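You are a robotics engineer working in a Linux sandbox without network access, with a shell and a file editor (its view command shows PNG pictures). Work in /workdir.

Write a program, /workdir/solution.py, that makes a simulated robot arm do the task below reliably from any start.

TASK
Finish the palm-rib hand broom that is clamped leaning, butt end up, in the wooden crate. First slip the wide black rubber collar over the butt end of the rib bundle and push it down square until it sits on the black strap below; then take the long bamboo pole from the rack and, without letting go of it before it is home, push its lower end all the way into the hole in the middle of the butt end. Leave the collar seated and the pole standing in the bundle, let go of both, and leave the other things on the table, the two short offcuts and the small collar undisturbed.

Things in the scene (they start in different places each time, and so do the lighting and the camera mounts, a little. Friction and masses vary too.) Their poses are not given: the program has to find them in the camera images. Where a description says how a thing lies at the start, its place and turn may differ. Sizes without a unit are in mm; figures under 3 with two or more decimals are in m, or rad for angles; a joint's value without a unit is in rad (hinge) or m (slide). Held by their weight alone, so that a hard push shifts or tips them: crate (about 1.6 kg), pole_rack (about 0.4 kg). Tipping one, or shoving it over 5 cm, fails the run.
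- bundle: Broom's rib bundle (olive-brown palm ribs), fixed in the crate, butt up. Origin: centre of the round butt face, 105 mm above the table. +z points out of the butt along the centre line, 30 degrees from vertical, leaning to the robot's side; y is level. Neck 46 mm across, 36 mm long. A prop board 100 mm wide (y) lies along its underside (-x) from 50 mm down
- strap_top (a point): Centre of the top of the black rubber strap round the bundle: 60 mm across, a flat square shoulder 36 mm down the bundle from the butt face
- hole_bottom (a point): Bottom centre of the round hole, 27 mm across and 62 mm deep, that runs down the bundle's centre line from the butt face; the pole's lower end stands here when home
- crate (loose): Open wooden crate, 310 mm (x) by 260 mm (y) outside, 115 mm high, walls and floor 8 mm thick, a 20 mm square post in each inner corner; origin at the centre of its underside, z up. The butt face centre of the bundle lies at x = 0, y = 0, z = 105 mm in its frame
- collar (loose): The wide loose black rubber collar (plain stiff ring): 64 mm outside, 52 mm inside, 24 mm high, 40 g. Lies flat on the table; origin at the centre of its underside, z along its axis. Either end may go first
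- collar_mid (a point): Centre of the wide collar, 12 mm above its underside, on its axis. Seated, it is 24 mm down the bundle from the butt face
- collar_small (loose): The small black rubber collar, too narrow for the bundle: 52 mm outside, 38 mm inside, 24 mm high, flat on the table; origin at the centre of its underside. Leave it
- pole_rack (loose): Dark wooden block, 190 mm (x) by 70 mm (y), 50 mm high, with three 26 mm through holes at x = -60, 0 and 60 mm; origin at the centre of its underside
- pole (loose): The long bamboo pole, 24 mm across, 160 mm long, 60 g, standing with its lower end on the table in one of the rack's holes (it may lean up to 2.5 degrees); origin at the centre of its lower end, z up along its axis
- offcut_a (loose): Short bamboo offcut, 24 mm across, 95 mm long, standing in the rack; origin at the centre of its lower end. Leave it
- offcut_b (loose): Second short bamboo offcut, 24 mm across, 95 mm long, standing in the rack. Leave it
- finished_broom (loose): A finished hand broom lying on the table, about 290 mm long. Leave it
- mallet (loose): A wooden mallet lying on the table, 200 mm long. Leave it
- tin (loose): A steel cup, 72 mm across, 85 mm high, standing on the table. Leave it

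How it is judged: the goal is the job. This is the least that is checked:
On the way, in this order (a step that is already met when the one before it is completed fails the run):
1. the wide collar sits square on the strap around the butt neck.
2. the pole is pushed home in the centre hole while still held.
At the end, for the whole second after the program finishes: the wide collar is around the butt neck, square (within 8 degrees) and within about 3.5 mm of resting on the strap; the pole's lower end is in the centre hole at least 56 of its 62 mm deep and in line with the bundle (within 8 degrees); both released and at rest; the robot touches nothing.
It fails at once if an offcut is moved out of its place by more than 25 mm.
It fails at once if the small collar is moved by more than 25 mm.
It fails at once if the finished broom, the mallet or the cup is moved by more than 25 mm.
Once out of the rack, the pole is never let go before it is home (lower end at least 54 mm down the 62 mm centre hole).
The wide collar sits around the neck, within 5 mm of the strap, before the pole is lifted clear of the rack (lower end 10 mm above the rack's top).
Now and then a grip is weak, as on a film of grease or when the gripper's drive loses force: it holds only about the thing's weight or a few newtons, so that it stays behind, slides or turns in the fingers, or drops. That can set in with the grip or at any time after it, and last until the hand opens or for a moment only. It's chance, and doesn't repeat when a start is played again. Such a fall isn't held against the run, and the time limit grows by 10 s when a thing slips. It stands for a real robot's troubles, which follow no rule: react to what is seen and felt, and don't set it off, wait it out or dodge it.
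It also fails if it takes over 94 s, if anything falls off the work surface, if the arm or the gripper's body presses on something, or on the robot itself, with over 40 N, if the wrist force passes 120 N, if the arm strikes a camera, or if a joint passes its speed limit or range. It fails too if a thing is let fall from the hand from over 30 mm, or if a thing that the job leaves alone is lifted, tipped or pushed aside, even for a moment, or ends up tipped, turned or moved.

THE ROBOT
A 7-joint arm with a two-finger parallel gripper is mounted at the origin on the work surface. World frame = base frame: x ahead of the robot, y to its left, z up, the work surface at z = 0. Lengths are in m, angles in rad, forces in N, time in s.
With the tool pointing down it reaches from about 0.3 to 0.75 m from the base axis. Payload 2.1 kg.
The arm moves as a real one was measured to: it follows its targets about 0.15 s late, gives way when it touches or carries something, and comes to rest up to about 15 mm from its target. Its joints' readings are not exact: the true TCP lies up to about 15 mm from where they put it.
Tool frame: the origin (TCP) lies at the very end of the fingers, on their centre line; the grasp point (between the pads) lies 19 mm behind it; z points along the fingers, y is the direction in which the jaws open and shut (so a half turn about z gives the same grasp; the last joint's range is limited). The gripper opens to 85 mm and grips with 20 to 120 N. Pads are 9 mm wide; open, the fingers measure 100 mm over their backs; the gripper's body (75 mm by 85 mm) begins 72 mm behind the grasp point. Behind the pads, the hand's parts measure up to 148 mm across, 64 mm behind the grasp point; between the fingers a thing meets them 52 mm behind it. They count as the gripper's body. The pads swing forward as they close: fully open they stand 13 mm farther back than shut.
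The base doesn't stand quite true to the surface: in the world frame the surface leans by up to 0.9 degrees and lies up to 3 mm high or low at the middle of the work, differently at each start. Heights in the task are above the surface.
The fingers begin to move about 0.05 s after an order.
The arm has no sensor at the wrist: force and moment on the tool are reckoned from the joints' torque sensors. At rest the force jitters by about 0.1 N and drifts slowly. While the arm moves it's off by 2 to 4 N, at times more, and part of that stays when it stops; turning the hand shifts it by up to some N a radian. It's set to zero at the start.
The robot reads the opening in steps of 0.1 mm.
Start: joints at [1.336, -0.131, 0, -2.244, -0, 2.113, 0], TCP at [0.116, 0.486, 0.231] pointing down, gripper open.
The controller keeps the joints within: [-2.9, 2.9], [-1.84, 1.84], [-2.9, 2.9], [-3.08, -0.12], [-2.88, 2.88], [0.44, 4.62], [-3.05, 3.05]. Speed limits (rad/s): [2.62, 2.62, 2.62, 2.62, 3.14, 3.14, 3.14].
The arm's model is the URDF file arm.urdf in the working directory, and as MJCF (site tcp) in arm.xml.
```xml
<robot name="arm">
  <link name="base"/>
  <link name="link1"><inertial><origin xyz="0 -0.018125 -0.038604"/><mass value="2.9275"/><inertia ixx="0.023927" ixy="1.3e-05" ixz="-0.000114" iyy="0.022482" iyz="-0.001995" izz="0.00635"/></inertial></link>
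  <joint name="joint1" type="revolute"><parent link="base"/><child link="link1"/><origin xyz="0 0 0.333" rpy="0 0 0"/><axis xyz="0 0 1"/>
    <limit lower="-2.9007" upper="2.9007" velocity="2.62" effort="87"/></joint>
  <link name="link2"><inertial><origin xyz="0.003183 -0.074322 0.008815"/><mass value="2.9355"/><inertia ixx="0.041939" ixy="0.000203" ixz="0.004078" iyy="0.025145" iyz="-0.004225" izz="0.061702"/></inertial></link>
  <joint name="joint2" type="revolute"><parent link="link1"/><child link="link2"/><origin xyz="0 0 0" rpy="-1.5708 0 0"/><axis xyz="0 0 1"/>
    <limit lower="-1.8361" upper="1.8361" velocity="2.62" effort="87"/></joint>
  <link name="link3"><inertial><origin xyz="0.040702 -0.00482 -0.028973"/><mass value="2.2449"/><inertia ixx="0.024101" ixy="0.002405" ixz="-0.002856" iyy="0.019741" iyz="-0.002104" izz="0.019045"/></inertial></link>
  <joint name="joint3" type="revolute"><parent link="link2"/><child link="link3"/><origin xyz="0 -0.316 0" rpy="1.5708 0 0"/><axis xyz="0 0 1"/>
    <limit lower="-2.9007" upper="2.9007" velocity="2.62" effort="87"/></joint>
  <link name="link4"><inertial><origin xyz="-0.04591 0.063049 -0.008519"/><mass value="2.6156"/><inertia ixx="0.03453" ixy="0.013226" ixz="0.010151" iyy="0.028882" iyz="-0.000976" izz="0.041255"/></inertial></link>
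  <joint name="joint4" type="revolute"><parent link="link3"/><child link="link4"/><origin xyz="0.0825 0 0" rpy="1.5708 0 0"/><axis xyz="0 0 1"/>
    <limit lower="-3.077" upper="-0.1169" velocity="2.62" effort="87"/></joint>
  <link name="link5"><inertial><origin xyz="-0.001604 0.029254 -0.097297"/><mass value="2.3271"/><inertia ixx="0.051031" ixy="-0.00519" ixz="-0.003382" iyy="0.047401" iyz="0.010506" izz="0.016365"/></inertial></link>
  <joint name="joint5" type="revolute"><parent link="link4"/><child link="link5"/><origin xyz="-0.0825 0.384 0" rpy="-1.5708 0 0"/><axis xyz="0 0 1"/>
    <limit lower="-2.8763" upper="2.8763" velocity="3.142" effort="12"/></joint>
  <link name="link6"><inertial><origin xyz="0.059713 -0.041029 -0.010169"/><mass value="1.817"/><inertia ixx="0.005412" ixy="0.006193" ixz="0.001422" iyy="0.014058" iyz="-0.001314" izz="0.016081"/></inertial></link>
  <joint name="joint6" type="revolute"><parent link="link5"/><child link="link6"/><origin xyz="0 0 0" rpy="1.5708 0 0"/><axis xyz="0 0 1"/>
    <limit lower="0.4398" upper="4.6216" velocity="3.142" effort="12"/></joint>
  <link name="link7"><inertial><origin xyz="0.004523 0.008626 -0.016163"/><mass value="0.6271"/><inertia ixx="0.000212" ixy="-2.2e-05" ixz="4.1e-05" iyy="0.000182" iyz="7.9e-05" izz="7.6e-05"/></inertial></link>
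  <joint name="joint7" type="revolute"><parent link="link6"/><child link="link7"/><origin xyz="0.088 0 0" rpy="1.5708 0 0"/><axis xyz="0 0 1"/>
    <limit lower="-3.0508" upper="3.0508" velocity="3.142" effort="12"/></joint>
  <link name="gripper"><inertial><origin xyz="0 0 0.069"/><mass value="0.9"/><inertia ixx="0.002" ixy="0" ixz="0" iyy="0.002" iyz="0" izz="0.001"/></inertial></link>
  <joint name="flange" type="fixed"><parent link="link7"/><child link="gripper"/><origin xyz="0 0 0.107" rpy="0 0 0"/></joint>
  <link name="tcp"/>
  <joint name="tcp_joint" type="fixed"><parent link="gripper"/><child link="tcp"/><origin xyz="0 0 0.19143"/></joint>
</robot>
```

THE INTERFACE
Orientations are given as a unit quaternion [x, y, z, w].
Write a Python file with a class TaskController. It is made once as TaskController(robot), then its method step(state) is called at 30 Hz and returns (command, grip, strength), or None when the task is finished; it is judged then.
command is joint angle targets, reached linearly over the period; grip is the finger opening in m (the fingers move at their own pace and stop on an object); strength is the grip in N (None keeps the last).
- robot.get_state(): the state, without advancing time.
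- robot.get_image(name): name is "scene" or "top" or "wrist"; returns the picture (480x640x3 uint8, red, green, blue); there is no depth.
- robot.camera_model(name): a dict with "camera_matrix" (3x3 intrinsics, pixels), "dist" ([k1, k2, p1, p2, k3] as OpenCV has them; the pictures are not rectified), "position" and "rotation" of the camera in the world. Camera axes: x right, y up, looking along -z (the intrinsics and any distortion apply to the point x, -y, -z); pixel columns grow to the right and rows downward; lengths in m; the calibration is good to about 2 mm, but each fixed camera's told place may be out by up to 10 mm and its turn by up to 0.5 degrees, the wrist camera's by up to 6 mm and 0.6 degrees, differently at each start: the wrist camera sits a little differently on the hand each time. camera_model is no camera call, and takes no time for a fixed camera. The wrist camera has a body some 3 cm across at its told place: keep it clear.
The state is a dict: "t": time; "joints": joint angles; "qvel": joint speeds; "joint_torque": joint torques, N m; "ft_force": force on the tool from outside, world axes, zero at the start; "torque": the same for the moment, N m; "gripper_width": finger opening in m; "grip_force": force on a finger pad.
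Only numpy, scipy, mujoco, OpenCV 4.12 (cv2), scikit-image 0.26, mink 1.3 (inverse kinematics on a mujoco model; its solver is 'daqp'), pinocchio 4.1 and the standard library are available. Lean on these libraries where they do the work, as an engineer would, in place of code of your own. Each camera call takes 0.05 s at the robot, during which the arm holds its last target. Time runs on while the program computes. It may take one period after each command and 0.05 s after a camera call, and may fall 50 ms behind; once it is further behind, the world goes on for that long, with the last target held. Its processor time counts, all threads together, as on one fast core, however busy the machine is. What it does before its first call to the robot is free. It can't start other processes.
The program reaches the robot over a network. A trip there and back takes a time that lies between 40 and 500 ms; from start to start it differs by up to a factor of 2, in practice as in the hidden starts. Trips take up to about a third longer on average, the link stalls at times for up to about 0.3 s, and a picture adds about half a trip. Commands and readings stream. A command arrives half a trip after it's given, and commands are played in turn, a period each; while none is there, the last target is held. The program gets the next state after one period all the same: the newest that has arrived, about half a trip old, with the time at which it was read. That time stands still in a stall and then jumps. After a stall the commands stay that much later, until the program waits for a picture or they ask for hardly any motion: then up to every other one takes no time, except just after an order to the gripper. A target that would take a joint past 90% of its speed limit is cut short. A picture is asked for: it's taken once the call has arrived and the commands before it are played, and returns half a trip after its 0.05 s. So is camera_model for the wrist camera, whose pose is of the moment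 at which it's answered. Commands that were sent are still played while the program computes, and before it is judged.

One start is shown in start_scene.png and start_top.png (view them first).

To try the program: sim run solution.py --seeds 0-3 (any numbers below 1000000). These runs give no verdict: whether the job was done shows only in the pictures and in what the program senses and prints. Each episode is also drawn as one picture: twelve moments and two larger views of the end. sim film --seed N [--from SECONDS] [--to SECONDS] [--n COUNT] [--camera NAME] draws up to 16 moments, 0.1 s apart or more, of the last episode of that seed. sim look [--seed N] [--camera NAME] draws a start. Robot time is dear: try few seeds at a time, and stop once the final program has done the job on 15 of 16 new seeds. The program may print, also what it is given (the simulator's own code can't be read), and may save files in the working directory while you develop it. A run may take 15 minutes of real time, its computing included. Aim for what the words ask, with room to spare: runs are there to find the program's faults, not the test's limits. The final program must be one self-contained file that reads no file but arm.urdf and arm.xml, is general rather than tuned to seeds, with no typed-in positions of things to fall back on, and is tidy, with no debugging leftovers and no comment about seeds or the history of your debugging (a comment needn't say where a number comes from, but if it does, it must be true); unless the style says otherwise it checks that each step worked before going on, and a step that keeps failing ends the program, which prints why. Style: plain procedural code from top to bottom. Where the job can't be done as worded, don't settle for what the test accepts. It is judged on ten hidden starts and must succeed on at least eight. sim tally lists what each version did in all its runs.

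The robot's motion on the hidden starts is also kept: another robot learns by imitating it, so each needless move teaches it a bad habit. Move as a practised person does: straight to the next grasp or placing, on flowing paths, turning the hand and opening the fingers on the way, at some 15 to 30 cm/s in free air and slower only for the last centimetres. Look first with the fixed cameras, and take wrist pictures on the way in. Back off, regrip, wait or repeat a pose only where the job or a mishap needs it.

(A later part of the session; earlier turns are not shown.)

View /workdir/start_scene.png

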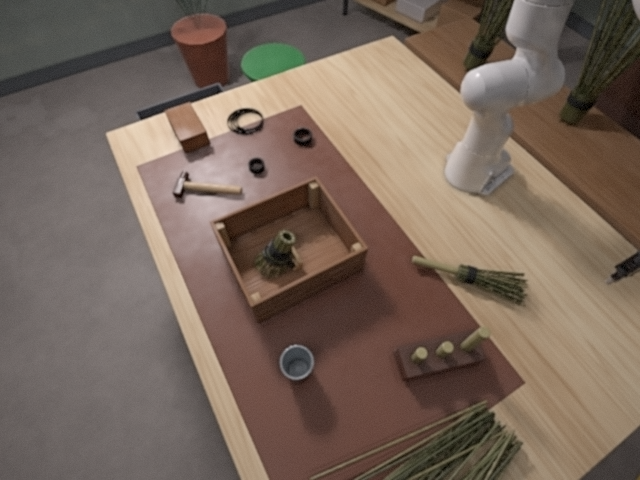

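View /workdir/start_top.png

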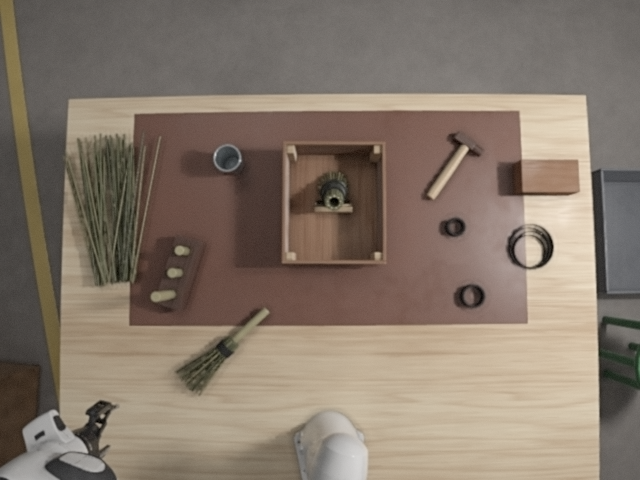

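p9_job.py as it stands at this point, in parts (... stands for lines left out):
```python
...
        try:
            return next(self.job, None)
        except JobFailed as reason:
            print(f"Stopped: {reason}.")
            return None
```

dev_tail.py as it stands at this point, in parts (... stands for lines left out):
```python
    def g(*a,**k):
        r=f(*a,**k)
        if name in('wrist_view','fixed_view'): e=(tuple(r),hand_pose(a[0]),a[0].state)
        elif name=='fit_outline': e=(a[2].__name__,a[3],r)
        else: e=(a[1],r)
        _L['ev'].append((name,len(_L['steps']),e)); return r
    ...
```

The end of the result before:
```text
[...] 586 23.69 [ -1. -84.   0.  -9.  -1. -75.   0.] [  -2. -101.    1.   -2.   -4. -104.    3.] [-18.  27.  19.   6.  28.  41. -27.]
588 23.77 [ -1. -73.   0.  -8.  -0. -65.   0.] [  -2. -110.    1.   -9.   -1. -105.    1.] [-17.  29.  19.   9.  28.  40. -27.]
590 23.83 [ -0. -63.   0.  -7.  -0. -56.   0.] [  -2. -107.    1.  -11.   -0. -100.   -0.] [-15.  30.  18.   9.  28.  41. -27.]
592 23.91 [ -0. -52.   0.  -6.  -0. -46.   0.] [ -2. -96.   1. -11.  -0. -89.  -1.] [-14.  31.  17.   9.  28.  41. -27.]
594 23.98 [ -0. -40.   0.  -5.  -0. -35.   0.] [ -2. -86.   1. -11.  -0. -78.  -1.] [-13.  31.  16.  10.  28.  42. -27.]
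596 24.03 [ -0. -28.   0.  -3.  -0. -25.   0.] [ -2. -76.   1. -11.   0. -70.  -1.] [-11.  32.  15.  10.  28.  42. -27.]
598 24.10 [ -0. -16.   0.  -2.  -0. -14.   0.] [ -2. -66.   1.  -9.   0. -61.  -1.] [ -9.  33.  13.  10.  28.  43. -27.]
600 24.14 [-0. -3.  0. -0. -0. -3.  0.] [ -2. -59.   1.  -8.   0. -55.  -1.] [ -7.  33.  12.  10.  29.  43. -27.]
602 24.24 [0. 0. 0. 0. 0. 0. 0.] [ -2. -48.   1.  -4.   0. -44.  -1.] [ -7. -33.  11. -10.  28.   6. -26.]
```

```bash
cd /workdir; python3 - <<'E'
def sub(f,a,b):
    s=open(f).read();assert a in s,(f,a);open(f,'w').write(s.replace(a,b))
def cut(f,a,b,new):
    s=open(f).read();i=s.index(a);j=s.index(b,i);open(f,'w').write(s[:i]+new+s[j:])
H,F,W,A='p0_head.py','p1_fixed.py','p2_wrist.py','p3_arm.py'
sub(H,', Slerp','')
cut(H,'JOINT_DAMPER','\nView','''JOINT_DAMPER = np.diag([5.2, 6.6, 5.8, 5.1, 3.4, 2.2, 1.15])
FLANGE_SPRING = np.diag([730.0] * 3 + [14.0] * 3)
FLANGE_DAMPER = np.diag([31.0] * 3 + [1.7] * 3)
JOINT_FRICTION = np.array([0.92, 1.25, 0.55, 0.62, 0.87, 0.78, 0.33])
JOINT_LOAD = np.array([-0.08, -1.27, 0.0, 0.45, 0.03, 0.25, 0.03])
''')
sub(H,'def inverse(','''def between(start, end, share):
    """The pose this share of the way from start to end."""
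    whole = Rotation.from_matrix(start[:3, :3].T @ end[:3, :3]).as_rotvec()
    return make_pose(start[:3, :3] @ cv2.Rodrigues(share * whole)[0], (start + share * (end - start))[:3, 3])


def lean(pose):
    """The angle between a pose's z axis and its frame's."""
    return np.arccos(np.clip(pose[2, 2], -1, 1))


def wrapped(angle):
    return (angle + np.pi) % (2 * np.pi) - np.pi


def inverse(''')
sub(F,'''"""The pole's pose: find''','''"""The poses of the rack and the pole: find''')
sub(F,"    return shift(*point_at_height(top, pixel, POLE_LENGTH)[:2])\n",'''    rack = shift(x, y) @ turn("z", np.arctan2(step[1], step[0]))
    return rack, shift(*point_at_height(top, pixel, POLE_LENGTH)[:2])


def find_fallen_collar(top, first_top):
    """A rough pose for the collar: the blackest patch that is new since the first picture."""
    def blackness(image):
        red, _, blue = log_colours(image)
        return np.clip(np.minimum(3 * (blue - red) + 1, 4 * (np.median(red) - red)), 0, 1)

    new = blackness(top.image) - cv2.dilate(blackness(first_top.image), disc(3))
    score, x, y = best_cell(blur(plan_view(top, np.clip(new - 0.3, 0, 1), 0.02), 8))
    if score < 0.03:
        raise JobFailed("the collar fell and is not to be seen")
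    return shift(x, y)


def find_fallen_pole(top, first_top):
    """A rough, level pose for the pole: the bamboo streak that is new since the first picture."""
    def yellowness(image):
        red, green, _ = log_colours(image)
        return green - 0.85 * red

    new = plan_view(top, np.clip((yellowness(top.image) - yellowness(first_top.image)) / 0.15, 0, 1), 0.02)
    new = blur(new, 1.5) - blur(new, 8)
    score, x, y, heading = max(
        (*best_cell(np.mean([beside(new, d * turn("z", heading)[:, 0]) for d in span(0.072, 0.012)], 0)), heading)
        for heading in np.radians(np.arange(0, 180, 5)))
    if score < 0.2:
        raise JobFailed("the pole fell and is not to be seen")
    return shift(x, y, POLE_RADIUS) @ turn("ZY", [heading, np.pi / 2]) @ shift(z=-POLE_LENGTH / 2)


def free_room(top, own_cells):
    """For each table cell, the distance to the nearest pale or black thing outside own_cells."""
    red, _, blue = cv2.split(plan_view(top, cv2.merge(log_colours(top.image)), 0.015))
    pale, grey = (cv2.morphologyEx(plan, cv2.MORPH_TOPHAT, np.ones((25, 25))) for plan in (red, blue - red))
    usual = cv2.medianBlur(np.uint8(red * 40), 31) / 40
    taken = (np.minimum(pale, red - usual) > 0.2) | ((grey > 0.16) & (red < usual - 0.15))
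    taken = cv2.morphologyEx(np.uint8(taken & ~own_cells), cv2.MORPH_OPEN, disc(3))
    return cv2.distanceTransform(1 - taken, cv2.DIST_L2, 5) * CELL
''')
cut(W,'    pixels = project(view, transform(butt, ring','    found = []','''    pixels = project(view, transform(butt, ring[:, None] * (RIB_RING_RADIUS + span(0.0036, 0.0003))[:, None]))
    spots = blur(cv2.morphologyEx(sample(blur(view.image[..., 1], 0.5), pixels),
                                  cv2.MORPH_TOPHAT, np.ones((rows + 1, 1))), 3.5)
''')
sub(W,"[5:-5, 5:-5].max()\n        if peak > 5:","[6:-6, 8:-8].max()\n        if peak > 3.5:")
sub(W,"/ peak - 0.4, 0, 0.4)","/ peak - 0.7, 0, 0.3)")
sub(W,'''    def misfit(change, ribs, pixels, weights):
        pose = placed(change)
        deeper = sight @ (pose[:3, 3] - butt[:3, 3])
        errors = (project(view, transform(pose, ribs)) - pixels) * weights[:, None]
        return np.r_[errors.ravel() / 0.3, deeper / depth_doubt, change[3] / 0.03]
''','''    def misses(change):
        return (project(view, transform(placed(change), ribs)) - pixels) * pixel_size

    def misfit(change):
        deeper = sight @ (placed(change)[:3, 3] - butt[:3, 3])
        return np.r_[(misses(change) * weights[:, None]).ravel() / 0.0002, deeper / depth_doubt, change[3] / 0.03]
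''')
sub(W,"    rough = search_butt(","    pixel_size = np.linalg.norm(butt[:3, 3] - view.pose[:3, 3]) / view.matrix[0, 0]\n    rough = search_butt(")
sub(W,"(3.0, 1.0, 0.5)","(0.002, 0.0007, 0.0004)")
sub(W,"project(view, transform(placed(change), ribs)) - pixels, axis=1)","misses(change), axis=1)")
sub(W,", args=(ribs, pixels, weights)","");sub(W,"errors < 0.6","errors < 0.0004");sub(W,"clutter=np.zeros((0, 2))","clutter")
sub(W,"def racked_pole_outline(eye):\n    return cylinder_outline(eye, POLE_RADIUS, RACK_HEIGHT, POLE_LENGTH, 48)\n\n\n","")
sub(W,'''def pole_outline(eye):
    return cylinder_outline(eye, POLE_RADIUS, 0,''','''def pole_outline(eye, sunk=0.0):
    return cylinder_outline(eye, POLE_RADIUS, sunk,''')
sub(H,"from types","from functools import partial\nfrom types")
cut(A,'    start = tool_pose(arm, arm.plan[-1])\n    corners','    places = ','''    corners = [planned_pose(arm)] + [pose for pose, _ in legs]
    middles = [between(a, b, 0.5) for a, b in zip(corners, corners[1:])]
    entries, exits = corners[:1] + middles, middles + corners[-1:]
    for end in (0, -1):
        corners[end] = between(entries[end], exits[end], 0.5)
    speeds = [speed for _, speed in legs]
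    joints, caps = [arm.plan[-1]], [0.0]
    for entry, corner, end, before, after in zip(entries, corners, exits, speeds[:1] + speeds, speeds + speeds[-1:]):
        size = np.linalg.norm((end - entry) * [0.1, 0.1, 0.1, 1])
        for u in np.linspace(0, 1, 4 + int(size / 0.025))[1:]:
            pose = between(between(entry, corner, u), between(corner, end, u), u)
            joints.append(solve_joints(arm, pose, joints[-1]))
            caps.append(before + u * (after - before))
            if joints[-1] is None:
                raise JobFailed(f"the arm cannot reach {np.round(pose[:3, 3], 3)}")

''')
sub(A,"    speed = np.sqrt(np.min(limit + 2 * ACCELERATION * abs(fine - fine[:, None]), axis=1))\n","    ahead = fine - fine[:, None]\n    speed = np.sqrt(np.min(limit + 2 * np.maximum(BRAKING * ahead, -ACCELERATION * ahead), axis=1))\n")
sub(A,"SLOW = 0.05\nACCELERATION = 0.7\n","SLOW = 0.06\nCREEP = 0.025\nACCELERATION = 0.7\nBRAKING = 0.4\n")
sub(A,"def solve_joints(","def planned_pose(arm):\n    return tool_pose(arm, arm.plan[-1])\n\n\ndef solve_joints(")
cut(A,"    posture = mink","        state=None",'''    return SimpleNamespace(
        robot=robot, model=model, config=mink.Configuration(model),
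        tasks=[mink.FrameTask("tcp", "site", 1.0, 0.3, lm_damping=0.5),
               mink.DampingTask(model, np.array([1, 1, 2.5, 1, 1.5, 1, 0.7]) * 1e-3)],
        limits=[mink.ConfigurationLimit(model, min_distance_from_limits=0.06)],
''')
sub(A,'"daqp", 3e-6,','"daqp",');sub(A,"< 3e-4","< 1e-4");sub(A,"rounds=8","rounds=12")
sub(A,"    trim_step = np.zeros(7) if touching else 2.0 * PERIOD * np.clip(tracking_error(arm), -0.008, 0.008)\n",
'''    calm = np.clip(1.3 - abs(np.diff(arm.plan, axis=0)[-10:]).max() / (0.6 * PERIOD), 0.15, 1)
    trim_step = (0.0 if touching else 2.0 * calm) * PERIOD * np.clip(tracking_error(arm), -0.006, 0.006)
''')
sub(A,"def fixed_view(",'''def adopt_position(arm):
    """Plan on from where the free, resting arm really is; the order it gets stays the same."""
    arm.trim += arm.plan[-1] - arm.state["joints"]
    arm.plan.extend([np.array(arm.state["joints"])] * arm.plan.maxlen)


def force_gauge(arm):
    """A function giving the force on the hand beyond that which acts now."""
    zero = np.array(arm.state["ft_force"])
    return lambda: arm.state["ft_force"] - zero


def fixed_view(''')
E
cat > p4_plan.py <<'E'
# ------------------------------------------------------ grasps and routes
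# A grip is the tool's pose in the frame of the thing that it holds.

Thing = namedtuple("Thing", "name likeness outline length width opening strength depth play")
COLLAR = Thing("collar", rubber_likeness, collar_outline, COLLAR_HEIGHT, 2 * COLLAR_RADIUS,
               opening=0.079, strength=40.0, depth=NECK_LENGTH, play=0.003)
POLE = Thing("pole", bamboo_likeness, pole_outline, POLE_LENGTH, 2 * POLE_RADIUS,
             opening=0.055, strength=60.0, depth=HOLE_DEPTH, play=0.0015)

FLIP = turn("x", np.pi)
# Jaws in the plane in which the bundle leans: there, weight cannot swing a thing between the pads.
JAW_TURN = np.pi / 2
END_ON_GRIP = shift(z=POLE_LENGTH - 0.04) @ FLIP
TRAVEL_HEIGHT = 0.225
AMPLE_ROOM = 0.014


def hand_points(opening):
    """Points on the outside of the fingers, the gripper's body and the camera, in the tool frame."""
    half = opening / 2
    depths = [0.006, 0.030, 0.045, 0.060, 0.083, 0.091, 0.120, 0.170]
    thicknesses = [0.0045, 0.007, 0.014, 0.019, 0.020, 0.0375, 0.0375, 0.0375]
    widths = [half + 0.008, half + 0.016, half + 0.024, half + 0.030, 0.074, 0.043, 0.043, 0.043]
    square = lattice([-1, 0, 1], span(1, 0.5), [-1]).reshape(-1, 3)
    square = square[square[:, :2].any(1)]
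    layers = [square[(abs(square[:, 1]) == 1) | (depth > 0.07)] * [thickness, width, depth]
              for depth, thickness, width in zip(depths, thicknesses, widths)]
    return np.vstack(layers)


def solid_boxes(crate, butt, rack):
    """The crate's walls and posts, the bundle, its prop board and the rack: (pose, half sizes)."""
    (x, y), z, half = CRATE_HALF - CRATE_WALL / 2, CRATE_HEIGHT / 2, CRATE_WALL / 2
    boxes = [(butt @ shift(z=-0.025), [0.018, 0.018, 0.025]),
             (butt @ shift(z=-0.09), [0.036, 0.036, 0.04]),
             (butt @ shift(-0.046, 0, -0.08), [0.01, 0.05, 0.03]),
             (rack, [0.095, 0.035, RACK_HEIGHT]),
             (rack, [RACK_PITCH + POLE_RADIUS, POLE_RADIUS, OFFCUT_LENGTH])]
    for side in (-1, 1):
        boxes += [(crate @ shift(side * x, 0, z), [half, y, z]), (crate @ shift(0, side * y, z), [x, half, z])]
        boxes += [(crate @ shift(side * (x - 0.014), end * (y - 0.014), z), [0.01, 0.01, z]) for end in (-1, 1)]
    return boxes


def clearance(arm, site, tool, opening):
    """The hand's least distance from the solid boxes as it comes in along its own axis."""
    points = np.vstack([hand_points(opening), arm.mount[:3, 3] + 0.025 * np.vstack([spokes(4), UP])])
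    points = transform(tool, np.vstack([points - back * UP for back in (0, 0.012, 0.024, 0.06)]))
    return min(np.linalg.norm(np.maximum(abs((points - pose[:3, 3]) @ pose[:3, :3]) - half, 0), axis=1).min()
               for pose, half in site.boxes)


def bearing(pose):
    return np.arctan2(pose[1, 3], pose[0, 3])


def wrist_twist(tool):
    """How far the hand is turned about the vertical, counted from the arm's own bearing."""
    return wrapped(np.arctan2(tool[1, 0] + tool[0, 1], tool[0, 0] - tool[1, 1]) - bearing(tool))


def reachable(arm, tool):
    guess = np.array([bearing(tool), 0.1, 0, -2.3, 0, 2.4, -wrist_twist(tool)])
    return abs(guess[6]) < 2.85 and solve_joints(arm, tool, guess, rounds=40) is not None


def choose_grip(arm, site, thing, pose, options):
    """Of options (cost, grip), the one that leaves most room round the hand for its cost."""
    own = np.min([np.linalg.norm(TABLE - transform(pose, z * UP)[:2], axis=2)
                  for z in np.arange(0, thing.length + 0.01, 0.02)], 0) < thing.width / 2 + 0.007
    room = free_room(site.top, own)
    best_score, best_grip = -np.inf, None
    for cost, grip in sorted(options, key=lambda option: option[0]):
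        if AMPLE_ROOM - cost <= best_score:
            break
        tool = pose @ grip
        if lean(tool @ FLIP) > np.radians(46):
            continue
        points = transform(tool, hand_points(thing.opening))
        cells = (points[points[:, 2] < max(0.04, tool[2, 3] + 0.01), :2] - TABLE[0, 0]) / CELL
        gap = min(AMPLE_ROOM, clearance(arm, site, tool, thing.opening), sample(room, cells[None, :, ::-1]).min())
        if gap > 0.002 and gap - cost > best_score and reachable(arm, tool):
            best_score, best_grip = gap - cost, grip
    if best_grip is None:
        raise JobFailed(f"there is no room to grasp the {thing.name}")
    return best_grip


def grip_on_collar(arm, site, collar):
    """Across the collar from above, tilting the hand only where something is in the way."""
    options = []
    for tilt in np.radians(span(60, 12)):
        tilted = shift(z=0.015) @ turn("y", tilt) @ shift(z=-0.015) @ FLIP
        for yaw in np.radians(np.arange(0, 360, 7.5)):
            grip = turn("z", yaw) @ tilted
            detour = wrist_twist(collar @ grip) + bearing(collar) - JAW_TURN
            options.append((0.015 * abs(tilt) + 0.002 * abs(detour), grip))
    return choose_grip(arm, site, COLLAR, collar, options)


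def grip_on_fallen_pole(arm, site, pole):
    """The pole's pose, turned end for end if that is handier, and a grip slanting to its lower end."""
    ends = (np.eye(4), shift(z=POLE_LENGTH) @ FLIP)
    options = [(0.02 * abs(slant - np.radians(55)) + 0.1 * abs(along - 0.115)
                + 0.001 * abs(wrist_twist(pole @ grip)), grip)
               for end in ends for along in (0.1, 0.115, 0.13, 0.145) for slant in np.radians(np.arange(25, 90, 10))
               for grip in [end @ shift(z=along) @ turn("y", -slant) @ shift(z=-0.005) @ FLIP]]
    grip = choose_grip(arm, site, POLE, pole, options)
    end = ends[int(grip[2, 2] > 0)]
    return pole @ end, inverse(end) @ grip


def grip_for_fitting(arm, site, thing, grip):
    """The same hold, spun about the thing's axis so that the hand can follow it home."""
    grip = turn("z", np.arctan2(-grip[0, 1], -grip[1, 1])) @ grip
    for spin in sorted(np.radians(span(165, 15)), key=abs):
        spun = turn("z", JAW_TURN + spin) @ grip
        home, entry = (site.butt @ shift(z=z) @ spun for z in (-thing.depth - 0.01, 0.1))
        if clearance(arm, site, home, thing.opening) > 0.003 and reachable(arm, home) and reachable(arm, entry):
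            return spun
    raise JobFailed(f"the {thing.name} cannot be fitted the way it is held")


def at_least(pose, height):
    return shift(z=max(height - pose[2, 3], 0)) @ pose


def crossing(start, end):
    """Legs from start to end, swinging round the base or unwinding the wrist where that is needed."""
    middle = between(start, end, 0.5)
    if abs(wrapped(wrist_twist(middle) - (wrist_twist(start) + wrist_twist(end)) / 2)) > np.pi / 2:
        middle[:3, :3] = (turn("z", bearing(middle) + (wrist_twist(start) + wrist_twist(end)) / 2) @ FLIP)[:3, :3]
    middle[:2, 3] *= max(1, 0.42 / np.linalg.norm(middle[:2, 3]))
    straight = np.allclose(middle, between(start, end, 0.5), atol=0.02)
    return [(end, FAST)] if straight else [(middle, FAST), (end, FAST)]


E
sed -i 's/the fingers, the gripper.s body and the camera, in the tool/the fingers and the gripper'"'"'s body, in the tool/' p4_plan.py
cat > p9_job.py <<'E'
# ----------------------------------------------------------------- the job

ATTEMPTS = 4
BUMP_FORCE = 12.0
PUSH_FORCE = 6.0


def survey(arm):
    """Find the crate, the wide collar and the long pole with the fixed cameras."""
    top, scene = fixed_view(arm, "top"), fixed_view(arm, "scene")
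    crate = find_crate(top)
    butt = crate @ shift(z=BUTT_HEIGHT) @ turn("y", -BUTT_LEAN)
    rack, pole = find_racked_pole(top, scene)
    site = SimpleNamespace(first_top=top, top=top, parking=planned_pose(arm), butt=butt, butt_seen=False,
                           boxes=solid_boxes(crate, butt, rack))
    return site, find_collar(top), pole


def holding(arm, thing):
    return abs(arm.state["gripper_width"] - thing.width + 0.002) < 0.007


def depth_on_butt(site, pose):
    """How far down the bundle a thing's lower end is; negative if it is above or beside the butt."""
    x, y, z = transform(inverse(site.butt), pose[:3, 3])
    return -z if np.hypot(x, y) < 0.012 else -np.linalg.norm([x, y, z])


def is_racked(thing, pose):
    return thing is POLE and lean(pose) < 0.1 and pose[2, 3] < RACK_HEIGHT


def visible_outline(site, thing, pose):
    if thing is COLLAR:
        return collar_outline
    sunk = RACK_HEIGHT if is_racked(thing, pose) else np.clip(depth_on_butt(site, pose), 0, HOLE_DEPTH)
    return partial(pole_outline, sunk=sunk)


def measure_resting(view, site, thing, guess, fallen=False):
    """The exact pose of a thing that rests near the guess, or None if it is not there."""
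    likeness, outline = thing.likeness(view.image), visible_outline(site, thing, guess)
    reach = 0.006 if depth_on_butt(site, guess) > 0 else 0.039
    offsets = lattice(span(reach, 0.003), span(reach, 0.003), [0.0])
    tilt_doubt = 0.002 if thing is COLLAR and lean(guess) < 0.05 else 0.04
    pose, share = fit_outline(view, likeness, outline, search_outline(view, likeness, outline, [guess], offsets),
                              [0.01] * 3 + [tilt_doubt] * 2 + [0])
    if fallen and share < 0.6:
        rough = search_outline(view, likeness, outline, propped_poses(thing, guess), offsets)
        pose, share = max((pose, share), fit_outline(view, likeness, outline, rough, [0.01] * 3 + [0.15] * 2 + [0]),
                          key=lambda fit: fit[1])
    return pose if share > 0.35 else None


def propped_poses(thing, guess):
    """Ways in which a fallen thing may be propped up, with its middle above the guess's."""
    if thing is COLLAR:
        turns = [turn("ZY", [heading, tilt]) for tilt in np.radians([22, 45, 68, 90])
                 for heading in np.radians(np.arange(0, 360, 20))]
    else:
        heading = np.arctan2(guess[1, 2], guess[0, 2])
        turns = [turn("ZY", [heading + skew, np.pi / 2 + tilt]) for tilt in np.radians(span(48, 8))
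                 for skew in np.radians(span(8, 4))]
    x, y, _ = transform(guess, thing.length / 2 * UP)
    return [shift(x, y, (thing.length * abs(tilted[2, 2]) + thing.width * np.sin(lean(tilted)) + CRATE_WALL) / 2)
            @ tilted @ shift(z=-thing.length / 2) for tilted in turns]


def measure_grip(arm, view, site, thing, grip):
    """The grip as it really is, since the thing may have slid or turned; None if it is gone."""
    if not holding(arm, thing):
        return None
    hand = hand_pose(arm)
    likeness, outline = thing.likeness(view.image), visible_outline(site, thing, hand @ inverse(grip))
    slide = 0.036 if thing is POLE else 0.012
    offsets = lattice(span(0.004, 0.002), [0.0], span(slide, 0.002)) @ (hand @ turn("y", swing_of(grip)))[:3, :3].T
    step = 1.5 if thing is POLE else 5
    best_pose, best_share = None, 0.25
    for swings in (span(3 * step, step), span(60, step)):
        poses = [hand @ shift(z=-0.015) @ turn("y", swing) @ shift(z=0.015) @ inverse(grip)
                 for swing in np.radians(swings)]
        rough = search_outline(view, likeness, outline, poses, offsets)
        doubt = [0.003] * 3 + list(0.01 + 0.05 * abs(grip[:2, 1])) + [0]
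        pose, share = fit_outline(view, likeness, outline, rough, doubt)
        if share > best_share:
            best_pose, best_share = pose, share
        if share > 0.4:
            break
    return None if best_pose is None else inverse(best_pose) @ hand


def swing_of(grip):
    """The angle about the jaws' axis from the tool's direction to the held thing's."""
    return np.arctan2(-grip[2, 0], -grip[2, 2])


def travel(arm, target):
    """Take the empty hand to a pose, passing over everything on the table."""
    here = planned_pose(arm)
    if np.linalg.norm((target - here)[:2, 3]) < 0.08 and abs(target - here)[:3, :3].max() < 0.3:
        legs = [(target, BRISK)]
    else:
        legs = [] if here[2, 3] > TRAVEL_HEIGHT else [(at_least(here @ shift(z=-0.15), TRAVEL_HEIGHT - 0.02), FAST)]
        legs += crossing(legs[0][0] if legs else here, at_least(target @ shift(z=-0.03), TRAVEL_HEIGHT))
        legs.append((target, FAST))
    yield from move(arm, *legs)
    yield from hold(arm, 0.15)


def plan_grasp(arm, site, thing, pose):
    """The thing's pose, spun or reversed as its symmetry allows, and the grip to take on it."""
    if depth_on_butt(site, pose) > 0 or is_racked(thing, pose):
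        spin = wrist_twist(site.butt @ turn("z", JAW_TURN) @ FLIP) + bearing(site.butt)
        spin -= wrist_twist(pose @ FLIP) + bearing(pose)
        return pose, turn("z", spin) @ (END_ON_GRIP if thing is POLE else FLIP)
    if thing is COLLAR:
        return pose, grip_on_collar(arm, site, pose)
    return grip_on_fallen_pole(arm, site, pose)


def grasp(arm, site, thing, pose, fallen):
    """Go to a thing and close the fingers on it. Returns its pose and the grip, None for what failed."""
    pose, grip = plan_grasp(arm, site, thing, pose)
    standoff = shift(z=-0.085 if is_racked(thing, pose) else -0.11)
    arm.strength = thing.strength
    yield from travel(arm, pose @ grip @ standoff)
    pose = measure_resting(wrist_view(arm), site, thing, pose, fallen)
    if pose is None:
        return None, None
    legs = []
    if fallen:
        pose, grip = plan_grasp(arm, site, thing, pose)
        legs = crossing(planned_pose(arm), pose @ grip @ standoff)
    tool = pose @ grip
    legs += [(between(tool, tool @ standoff, 0.75), BRISK), (tool @ shift(z=-0.04), BRISK), (tool, 0.1)]
    arm.opening = thing.opening
    force = force_gauge(arm)
    if not (yield from move(arm, *legs, stop=lambda: np.linalg.norm(force()) > BUMP_FORCE)):
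        return pose, None
    yield from set_fingers(arm, 0.0)
    return pose, inverse(pose) @ hand_pose(arm) if holding(arm, thing) else None


def carry(arm, site, thing, grip):
    """Lift the thing clear and bring it to just short of the butt. False if it was lost or bumped."""
    here = planned_pose(arm)
    if is_racked(thing, here @ inverse(grip)):
        lifted, lift_speed = here @ shift(z=-0.18), BRISK
    else:
        lifted, lift_speed = at_least(here, 0.2), FAST
    over = site.butt @ shift(z=0.1) @ grip
    # The collar waits farther off and towards the camera, which then sees the butt through it.
    near = site.butt @ shift(z=0.02) @ grip if thing is POLE else site.butt @ shift(z=0.04) @ grip @ shift(x=-0.016)
    force = force_gauge(arm)
    return (yield from move(arm, (lifted, lift_speed), *crossing(lifted, over), (near, BRISK),
                            stop=lambda: not holding(arm, thing) or np.linalg.norm(force()) > BUMP_FORCE))


def look_at_fit(arm, site, thing, grip):
    """Measure the held thing and the butt in one picture. Returns the grip and whether the butt showed."""
    view = wrist_view(arm)
    grip = measure_grip(arm, view, site, thing, grip)
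    if grip is None:
        return None, False
    pose = hand_pose(arm) @ inverse(grip)
    _, clutter, _ = outline_in_view(view, visible_outline(site, thing, pose), pose)
    butt = measure_butt(view, site.butt, *((0.012, 0.002) if site.butt_seen else (0.036, 0.012)), clutter)
    if butt is not None:
        site.butt, site.butt_seen = butt, True
    return grip, butt is not None


def line_up(arm, site, thing, grip):
    """Look and correct until the way in is short enough to trust. Returns the grip, None if it is lost."""
    for look in range(ATTEMPTS + 2):
        yield from hold(arm, 0.15)
        grip, butt_showed = look_at_fit(arm, site, thing, grip)
        if grip is None:
            return None
        adopt_position(arm)
        offset = inverse(site.butt) @ hand_pose(arm) @ inverse(grip)
        allowed = 0.04 if thing is COLLAR else 0.002 + 0.0005 * look
        if butt_showed and np.hypot(*offset[:2, 3]) < allowed and lean(offset) < 0.15:
            return grip
        aim = shift(z=0.01) if butt_showed else shift(*0.016 * spokes(3)[look % 3] + 0.04 * UP)
        yield from move(arm, (site.butt @ aim @ grip, SLOW))
    raise JobFailed(f"the {thing.name} could not be lined up with the butt")


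def push_home(arm, site, thing, grip):
    """Push the thing down the bundle's centre line until it stops. True if resistance was felt."""
    gap = transform(inverse(site.butt), (planned_pose(arm) @ inverse(grip))[:3, 3])[2]
    entry_speed = CREEP if thing is POLE else SLOW
    stages = [(0.6 * gap, 2 * entry_speed), (0.3 * gap, entry_speed), (-0.008, entry_speed),
              (-0.016, SLOW), (0.008 - thing.depth, SLOW), (-thing.depth, CREEP), (-thing.depth - 0.012, CREEP)]
    legs = [(site.butt @ shift(z=z) @ grip, speed) for z, speed in stages if z < max(gap, -thing.depth)]
    force = force_gauge(arm)

    def resisted():
        return force() @ site.butt[:3, 2] > PUSH_FORCE or np.linalg.norm(force()) > BUMP_FORCE

    yield from move(arm, *legs, stop=lambda: resisted() or not holding(arm, thing), touching=True)
    yield from hold(arm, 0.07, touching=True)


def fit(arm, site, thing, grip):
    """Bring a grasped thing home on the butt. Returns whether it is, and where it was last known to be."""
    start = hand_pose(arm) @ inverse(grip)
    entered = depth_on_butt(site, start) > 0.006
    grip = grip_for_fitting(arm, site, thing, grip)
    if not entered and not (yield from carry(arm, site, thing, grip)):
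        if not holding(arm, thing):
            return False, hand_pose(arm) @ inverse(grip)
        yield from move(arm, (shift(z=0.05) @ hand_pose(arm), BRISK), (site.butt @ shift(z=0.1) @ grip, BRISK),
                        (site.butt @ shift(z=0.06) @ grip, BRISK))
    for _ in range(ATTEMPTS):
        measured = grip if entered else (yield from line_up(arm, site, thing, grip))
        if measured is not None:
            grip = measured
            yield from push_home(arm, site, thing, grip)
            measured, _ = look_at_fit(arm, site, thing, grip)
        if measured is None and not holding(arm, thing):
            return False, hand_pose(arm) @ inverse(grip)
        grip = grip if measured is None else measured
        pose = hand_pose(arm) @ inverse(grip)
        short = thing.depth - depth_on_butt(site, pose)
        if measured is not None and short < 0.004 and lean(inverse(site.butt) @ pose) < np.radians(8):
            return True, pose
        print(f"The {thing.name} stopped {short * 1000:.0f} mm short; backing off to line up again.")
        entered = False
        back = shift(*site.butt[:3, 2] * (thing.depth - min(short, thing.depth) + 0.012))
        yield from move(arm, (back @ hand_pose(arm), SLOW), touching=True)
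    raise JobFailed(f"the {thing.name} does not go home")


def find_again(arm, site, thing, rest, last_known):
    """Where to look for a thing that got away, and whether it has fallen."""
    if last_known is not None:
        if depth_on_butt(site, last_known) > 0:
            return site.butt @ shift(z=-thing.depth), False
        if np.linalg.norm((last_known - rest)[:2, 3]) < 0.01:
            return rest, False
    yield from travel(arm, site.parking)
    site.top = fixed_view(arm, "top")
    return (find_fallen_pole if thing is POLE else find_fallen_collar)(site.top, site.first_top), True


def install(arm, site, thing, pose):
    """Fetch a thing, fit it to the butt and let go, fetching it again if it gets away."""
    fallen = False
    for _ in range(ATTEMPTS):
        pose, grip = yield from grasp(arm, site, thing, pose, fallen)
        home, last_known = (False, pose) if grip is None else (yield from fit(arm, site, thing, grip))
        yield from let_go(arm, thing)
        if home:
            return
        print(f"The {thing.name} is not in the hand; going for it again.")
        pose, has_fallen = yield from find_again(arm, site, thing, pose, last_known)
        fallen = has_fallen or (fallen and depth_on_butt(site, pose) < 0)
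    raise JobFailed(f"the {thing.name} got away {ATTEMPTS} times")


def let_go(arm, thing):
    """Open the fingers while easing off any push, so that the arm does not spring forward."""
    pressed, resting = arm.plan[-1], np.array(arm.state["joints"])
    for share in np.linspace(0, 1, 6)[1:]:
        arm.opening = thing.opening if share > 0.5 else arm.opening
        yield command(arm, pressed + share * np.clip(resting - pressed, -0.06, 0.06), touching=True)
    yield from set_fingers(arm, thing.opening, touching=True)
    if arm.state["gripper_width"] < thing.width + 0.004:
        raise JobFailed("the fingers do not open")


def do_job(arm):
    wake_up(arm)
    site, collar, pole = survey(arm)
    yield from install(arm, site, COLLAR, collar)
    yield from install(arm, site, POLE, pole)
    yield from move(arm, (planned_pose(arm) @ shift(z=-0.08), FAST))
    yield from hold(arm, 0.1)
    if measure_resting(wrist_view(arm), site, POLE, site.butt @ shift(z=-HOLE_DEPTH)) is None:
        raise JobFailed("the pole is not seen standing in the bundle")
    print("Done: the collar is seated and the pole stands in the bundle.")


class TaskController:
    def __init__(self, robot):
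        self.arm = make_arm(robot)
        self.job = do_job(self.arm)

    def step(self, state):
        self.arm.state = state
        try:
            return next(self.job, None)
        except JobFailed as reason:
            print(f"Stopped: {reason}.")
            return None
E
cat > ed.py <<'E'
def sub(f,a,b):
    s=open(f).read();assert a in s,(f,a);open(f,'w').write(s.replace(a,b))
def cut(f,a,b,new):
    s=open(f).read();i=s.index(a);j=s.index(b,i);open(f,'w').write(s[:i]+new+s[j:])
H,F,W,A,P,J='p0_head.py','p1_fixed.py','p2_wrist.py','p3_arm.py','p4_plan.py','p9_job.py'
E
python3 - <<'E'
from ed import *
sub(F,'''def find_flat_collar(top):
    """Score and place of the best dark ring of the wide collar's size."""''','''def find_collar(top):
    """The pose of the best dark ring of the wide collar's size."""''')
sub(F,"    return best_cell(np.clip(contrasts, -0.3, 0.4).mean(0))\n",'''    score, x, y = best_cell(np.clip(contrasts, -0.3, 0.4).mean(0))
    if score < 0.08:
        raise JobFailed("the wide collar is not in the top picture")
    return shift(x, y)
''')
sub('dev_tail.py',"e=(a[2].__name__,a[3],r)","e=(getattr(a[2],'__name__','pole'),a[3],r,outline_in_view(a[0],a[2],r[0])[1])")
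sub('show.py',"outline_in_view(v,globals()[e[0]],e[2][0])[1])","e[3]);last=e[2][0]")
cut('show.py',"            print('    butt'","    O+=","""            if e[1] is None: print('    butt NONE');continue
            print('    butt',six(inverse(e[0])@e[1])[:3],'thing on butt',six(inverse(e[1])@last));P[-1][1].append(project(v,transform(e[1],RIB_RING_RADIUS*spokes(18))))
""")
sub('show.py',"'moved',six(inverse(e[1])@e[2][0]),'inhand',six(inverse(H)@e[2][0]@FLIP)","'at',six(e[2][0])[:3],'inhand',six(inverse(H)@e[2][0])[:3],np.degrees((inverse(H)@e[2][0])[:2,2])")
sub('show.py',"230,480,np.array([343,282])","250,400,np.array([343,272])");sub('show.py',"sheet(O,5)","sheet(O,4 if len(O)<13 else 6)")
E
cat > t10.py <<'E'
exec(open('util.py').read())
O=[]
for i in range(36):
    d=pickle.load(open(f'data/s{min(i,11)}.pkl','rb'))
    if i>11: d['top']=cv2.imread(f'pics/look_{i-4}.png')[...,::-1].copy(); d['scene']=d['top'];d['scene_m']=d['top_m']
    arm=make_arm(SimpleNamespace(camera_model=lambda n:d[n+'_m'],get_image=lambda n:d[n],get_state=lambda:arm.state));arm.state=dict(d['st']);wake_up(arm)
    site,col,pole=survey(arm);t=time.time();_,g=plan_grasp(arm,site,COLLAR,col);t=time.time()-t
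    Q=[];dts=[]
    def run(gen):
        t=time.time()
        for c in gen: dts.append(time.time()-t);arm.state['joints']=arm.plan[-1];Q.append(arm.plan[-1]);t=time.time()
    tool=col@g;sp=[]
    try:
        for th,p in((COLLAR,col),(POLE,pole)):
            _,g=plan_grasp(arm,site,th,p);run(travel(arm,p@g@shift(z=-.1)));run(move(arm,(p@g,.1)));arm.state['gripper_width']=th.width
            g=grip_for_fitting(arm,site,th,g);sp.append(six(g@FLIP)[5].round());run(carry(arm,site,th,g));run(push_home(arm,site,th,g))
    except JobFailed as e: print(e)
    Q=np.array(Q)
    print(i,six(tool@FLIP)[3:].round(),'clr %.0f'%(clearance(arm,site,tool,.079)*1e3),'%.2f %.3f'%(t,max(dts)),np.array(sp),len(Q),Q.min(0)[2:],Q.max(0)[2:],'v%.2f a%.1f'%(abs(np.diff(Q,axis=0)).max()*30,abs(np.diff(Q,2,axis=0)).max()*900))
    room=free_room(site.top,np.linalg.norm(TABLE-col[:2,3],axis=2)<.039);im=site.top.image.copy()
    px=np.int32(project(site.top,np.c_[TABLE[room==0],np.full((room==0).sum(),.015)]).round());im[px[:,1].clip(0,479),px[:,0].clip(0,639),1]=200
    O.append(draw(site.top._replace(image=im),project(site.top,transform(tool,hand_points(.079)[:12])),80,240,project(site.top,col[:3,3])))
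sheet(O,9)
E
python3 t10.py; python3 t8.py
```

View /workdir/m.png

```text
0 [-0. -0. 90.] clr 259 0.02 0.018 [90. 90.] 726 [-2.21 -2.67 -0.38  1.73 -2.56] [-0.   -1.4   1.06  3.18 -0.  ] v1.49 a10.5
1 [-0. -0. 45.] clr 14 0.03 0.016 [90. 90.] 736 [-2.55 -2.73 -0.92  1.98 -1.62] [-0.   -1.99  0.26  3.3  -0.  ] v1.42 a6.4
2 [-0. -0. 90.] clr 116 0.02 0.016 [90. 90.] 593 [-1.91 -2.76 -1.09  1.92 -1.65] [-0.   -1.99  0.2   3.36 -0.  ] v1.36 a5.7
3 [-0. -0. 90.] clr 215 0.02 0.019 [90. 90.] 688 [-2.34 -2.89 -1.29  1.99 -1.88] [-0.   -1.72  0.15  3.51 -0.  ] v1.55 a10.3
4 [-0. -0. 90.] clr 80 0.02 0.015 [90. 90.] 665 [-2.34 -2.65 -1.24  1.83 -1.66] [-0.   -1.48  0.62  3.01 -0.  ] v1.44 a8.9
5 [-0. -0. 90.] clr 201 0.02 0.016 [90. 90.] 622 [-2.3  -2.56 -0.78  2.04 -1.92] [-0.   -2.12  0.08  3.18 -0.  ] v1.42 a10.8
6 [-0. -0. 90.] clr 257 0.02 0.018 [90. 90.] 762 [-2.29 -2.61 -1.03  2.02 -2.12] [-0.   -1.9   0.9   3.06 -0.  ] v1.42 a8.3
7 [ 9. -9. 90.] clr 22 0.03 0.017 [90. 90.] 733 [-2.36 -2.68 -0.58  1.93 -1.97] [-0.   -1.64  0.17  3.24 -0.  ] v1.60 a8.4
8 [-0. -0. 90.] clr 269 0.02 0.018 [90. 90.] 894 [-2.84 -2.72 -1.63  2.   -1.91] [-0.   -1.95  0.36  3.23 -0.  ] v1.49 a10.2
9 [-0. -0. 90.] clr 101 0.02 0.017 [90. 90.] 867 [-2.84 -2.67 -1.42  1.98 -2.57] [-0.   -1.71  0.77  3.21 -0.  ] v1.54 a14.5
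10 [-0. -0. 90.] clr 98 0.02 0.016 [90. 90.] 672 [-1.38 -2.6  -1.04  1.94 -2.32] [-0.   -1.6   0.73  3.25 -0.  ] v1.42 a11.4
11 [-0. -0. 82.] clr 12 0.03 0.017 [90. 90.] 720 [-2.07 -2.55 -1.05  2.   -2.31] [-0.   -1.87  0.72  3.23 -0.  ] v1.45 a13.5
12 [-0. -0. 90.] clr 94 0.02 0.017 [90. 90.] 856 [-2.84 -2.66 -1.42  1.73 -2.52] [-0.   -1.15  0.77  3.21 -0.  ] v1.52 a11.3
13 [-0. -0. 90.] clr 82 0.02 0.017 [90. 90.] 755 [-2.38 -2.57 -1.02  2.   -2.5 ] [-0.   -1.96  0.76  3.15 -0.  ] v1.57 a10.4
14 [-0. -0. 90.] clr 77 0.02 0.017 [90. 90.] 691 [-2.55 -2.61 -1.24  1.77 -1.78] [-0.   -1.3   0.61  3.13 -0.  ] v1.42 a6.6
15 [-0. -0. 90.] clr 278 0.02 0.018 [90. 90.] 620 [-2.28 -2.58 -0.79  1.95 -1.88] [-0.   -1.63  0.23  3.12 -0.  ] v1.40 a6.9
16 [-0. -0. 90.] clr 310 0.02 0.018 [90. 90.] 648 [-2.08 -2.76 -1.01  1.86 -1.93] [-0.   -1.38  0.31  3.35 -0.  ] v1.33 a6.6
17 [-0. -0. 75.] clr 49 0.02 0.017 [90. 90.] 863 [-2.86 -2.65 -1.35  1.95 -2.13] [-0.   -1.65  0.72  3.22 -0.  ] v1.41 a8.0
18 [-0. -0. 90.] clr 62 0.02 0.017 [90. 90.] 797 [-2.85 -2.57 -1.08  1.93 -2.54] [-0.   -1.66  0.76  3.18 -0.  ] v1.53 a13.7
19 [-0. -0. 90.] clr 374 0.02 0.018 [90. 90.] 697 [-2.49 -2.64 -1.35  1.88 -1.95] [-0.   -1.72 -0.    2.85 -0.  ] v1.40 a6.1
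20 [-0. -0. 90.] clr 110 0.02 0.017 [90. 90.] 713 [-2.26 -2.59 -0.95  2.02 -1.87] [-0.   -1.88  0.27  3.26 -0.  ] v1.41 a10.3
21 [-0. -0. 90.] clr 143 0.02 0.018 [90. 90.] 882 [-2.84 -2.63 -1.1   1.95 -1.9 ] [-0.   -1.64  0.09  3.22 -0.  ] v1.45 a6.5
22 [-0. -0. 90.] clr 79 0.02 0.018 [90. 90.] 768 [-2.85 -2.59 -0.43  1.87 -2.58] [-0.   -1.82  0.84  3.22 -0.  ] v1.55 a10.2
23 [-0. -0. 90.] clr 221 0.02 0.018 [90. 90.] 804 [-2.34 -2.61 -0.99  2.   -2.35] [-0.   -1.75  1.    3.18 -0.  ] v1.48 a8.7
24 [-0. -0. 90.] clr 20 0.02 0.019 [90. 90.] 672 [-2.53 -2.56 -0.7   1.81 -2.4 ] [-0.   -1.43  1.12  2.95 -0.  ] v1.43 a6.6
25 [-0. -0. 90.] clr 98 0.03 0.019 [90. 90.] 640 [-2.32 -2.74 -0.86  2.01 -1.92] [-0.   -1.8   0.21  3.33 -0.  ] v1.41 a11.4
26 [-0. -0. 90.] clr 19 0.03 0.019 [90. 90.] 807 [-2.54 -2.92 -0.8   2.02 -2.08] [ 0.31 -2.04  0.48  3.41 -0.  ] v1.42 a6.8
27 [-0. -0. 98.] clr 15 0.03 0.017 [90. 90.] 695 [-2.43 -2.61 -0.27  1.74 -2.93] [-0.   -1.32  1.59  3.1  -0.  ] v1.51 a11.4
28 [-0. -0. 75.] clr 19 0.03 0.019 [90. 90.] 786 [-2.52 -2.87 -0.74  2.02 -2.23] [-0.   -1.76  0.75  3.38 -0.  ] v1.45 a8.7
29 [-0. -0. 82.] clr 12 0.03 0.019 [90. 90.] 768 [-2.61 -2.7  -0.76  2.06 -1.87] [-0.   -2.07 -0.    3.28 -0.  ] v1.42 a12.6
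30 [-0. -0. 90.] clr 117 0.03 0.020 [90. 90.] 660 [-2.43 -2.63 -1.24  1.97 -1.93] [-0.   -1.88  0.49  3.02 -0.  ] v1.40 a4.5
31 [-0. -0. 90.] clr 266 0.02 0.019 [90. 90.] 631 [-2.28 -2.74 -1.18  1.95 -1.88] [-0.   -1.61  0.15  3.28 -0.  ] v1.42 a6.4
32 [-0. -0. 90.] clr 307 0.03 0.019 [90. 90.] 675 [-2.19 -2.72 -0.39  1.72 -2.6 ] [-0.   -1.44  1.46  3.05 -0.  ] v1.54 a8.7
33 [-0. -0. 90.] clr 158 0.02 0.017 [90. 90.] 741 [-2.38 -2.61 -0.91  1.97 -2.17] [-0.   -2.05  0.9   3.07 -0.  ] v1.42 a7.1
the arm cannot reach [0.5  0.38 0.24]
34 [-0. -0. 90.] clr 265 0.03 0.018 [90.] 452 [-2.27 -2.76 -1.94  2.04 -1.88] [-0.   -1.96 -0.    3.31  0.37] v1.40 a5.5
35 [-0. -0. 90.] clr 233 0.03 0.019 [90. 90.] 806 [-2.83 -2.63 -0.98  1.98 -1.94] [-0.   -2.03  0.1   3.2  -0.  ] v1.40 a5.0
far [ 3.01 -1.39  7.59] 0.025 [0.37 0.56 0.25 0.2  0.15 0.37 0.19 0.22 0.12 0.22 0.3  0.42 0.27 0.4  0.36 0.78 0.32 0.98]
near [0.64 0.99 5.48] 0.022 [0.27 0.37 0.25 0.2  0.74 2.2  0.38 0.37 0.16 0.21 0.15 0.44 0.5  0.2  0.45 0.21 0.54 0.44]
far2 [ 3.04 -0.67  6.38] 0.023 [0.26 0.22 0.18 0.61 0.47 1.79 0.27 0.26 0.06 0.25 0.22 0.37 0.29 0.39 0.3  0.43 0.51 1.21]
far [10.76  2.94  2.87] 0.026 [0.25 1.48 0.16 0.19 0.39 2.04 0.18 0.74 0.1  0.31 0.26 0.63 0.46 0.14 0.41 0.68 0.66 0.64]
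near [10.45  6.16 -0.58] 0.025 [0.07 1.12 0.17 0.44 0.48 0.62 0.32 0.43 0.17 0.36 0.18 1.02 0.35 0.09 0.29 0.23 0.27 0.69]
far2 [11.02  3.41  1.48] 0.030 [0.16 0.84 0.18 0.11 0.61 1.8  0.29 0.33 0.03 0.73 0.34 0.99 0.42 0.29 0.37 0.53 0.5  0.59]
3 [10.06  7.47 -0.08] 0.024 [0.32 1.71 0.34 0.45 0.39 0.72 0.33 0.28 0.22 0.25 0.35 1.02 0.53 0.18 0.43 0.28 0.47 0.69]
4 [ 9.87  7.16 -2.34] 0.024 [0.08 1.52 0.6  0.78 0.43 1.72 0.83 0.37 0.85 1.68 0.44 0.98 1.34 0.19 0.41 5.17 0.13 1.08]
5 [ 9.77  7.11 -1.99] 0.027 [0.24 1.95 0.41 0.6  0.68 4.77 0.64 0.49 0.66 2.3  0.15 1.28 1.37 0.6  1.33 2.11 0.48 0.77]
8 [12.56  3.67 -1.32] 0.030 [1.37 2.08 0.16 1.03 0.29 0.14 0.25 0.83 0.36 0.12 0.26 0.5  0.08]
9 [11.79  4.25  0.62] 0.025 [0.4  0.57 0.16 0.2  0.19 0.21 0.41 1.56 0.66 0.61 0.21]
Traceback (most recent call last):
  File "/workdir/t8.py", line 15, in <module>
    v=View(*V[k][0]);rep(k,v,butt,*([outline_in_view(v,pole_outline,V[k][1]@shift(.0004,-.0009,.121)@FLIP)[1]] if k>7 else []))
                     ~~~^^^^^^^^^^^^^^^^^^^^^^^^^^^^^^^^^^^^^^^^^^^^^^^^^^^^^^^^^^^^^^^^^^^^^^^^^^^^^^^^^^^^^^^^^^^^^^^^^^^^^^^
  File "/workdir/t8.py", line 4, in rep
    ribs,px=find_rib_ends(v,p,cl);r=least_squares(lambda c:(project(v,transform(nudged(p,np.r_[c[:3],0,0,c[3]]),ribs))-px).ravel(),np.zeros(4),x_scale=.001,loss='cauchy',f_scale=.3)
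            ~~~~~~~~~~~~~^^^^^^^^
  File "<string>", line 145, in find_rib_ends
  File "<string>", line 103, in transform
TypeError: 'NoneType' object is not subscriptable
```

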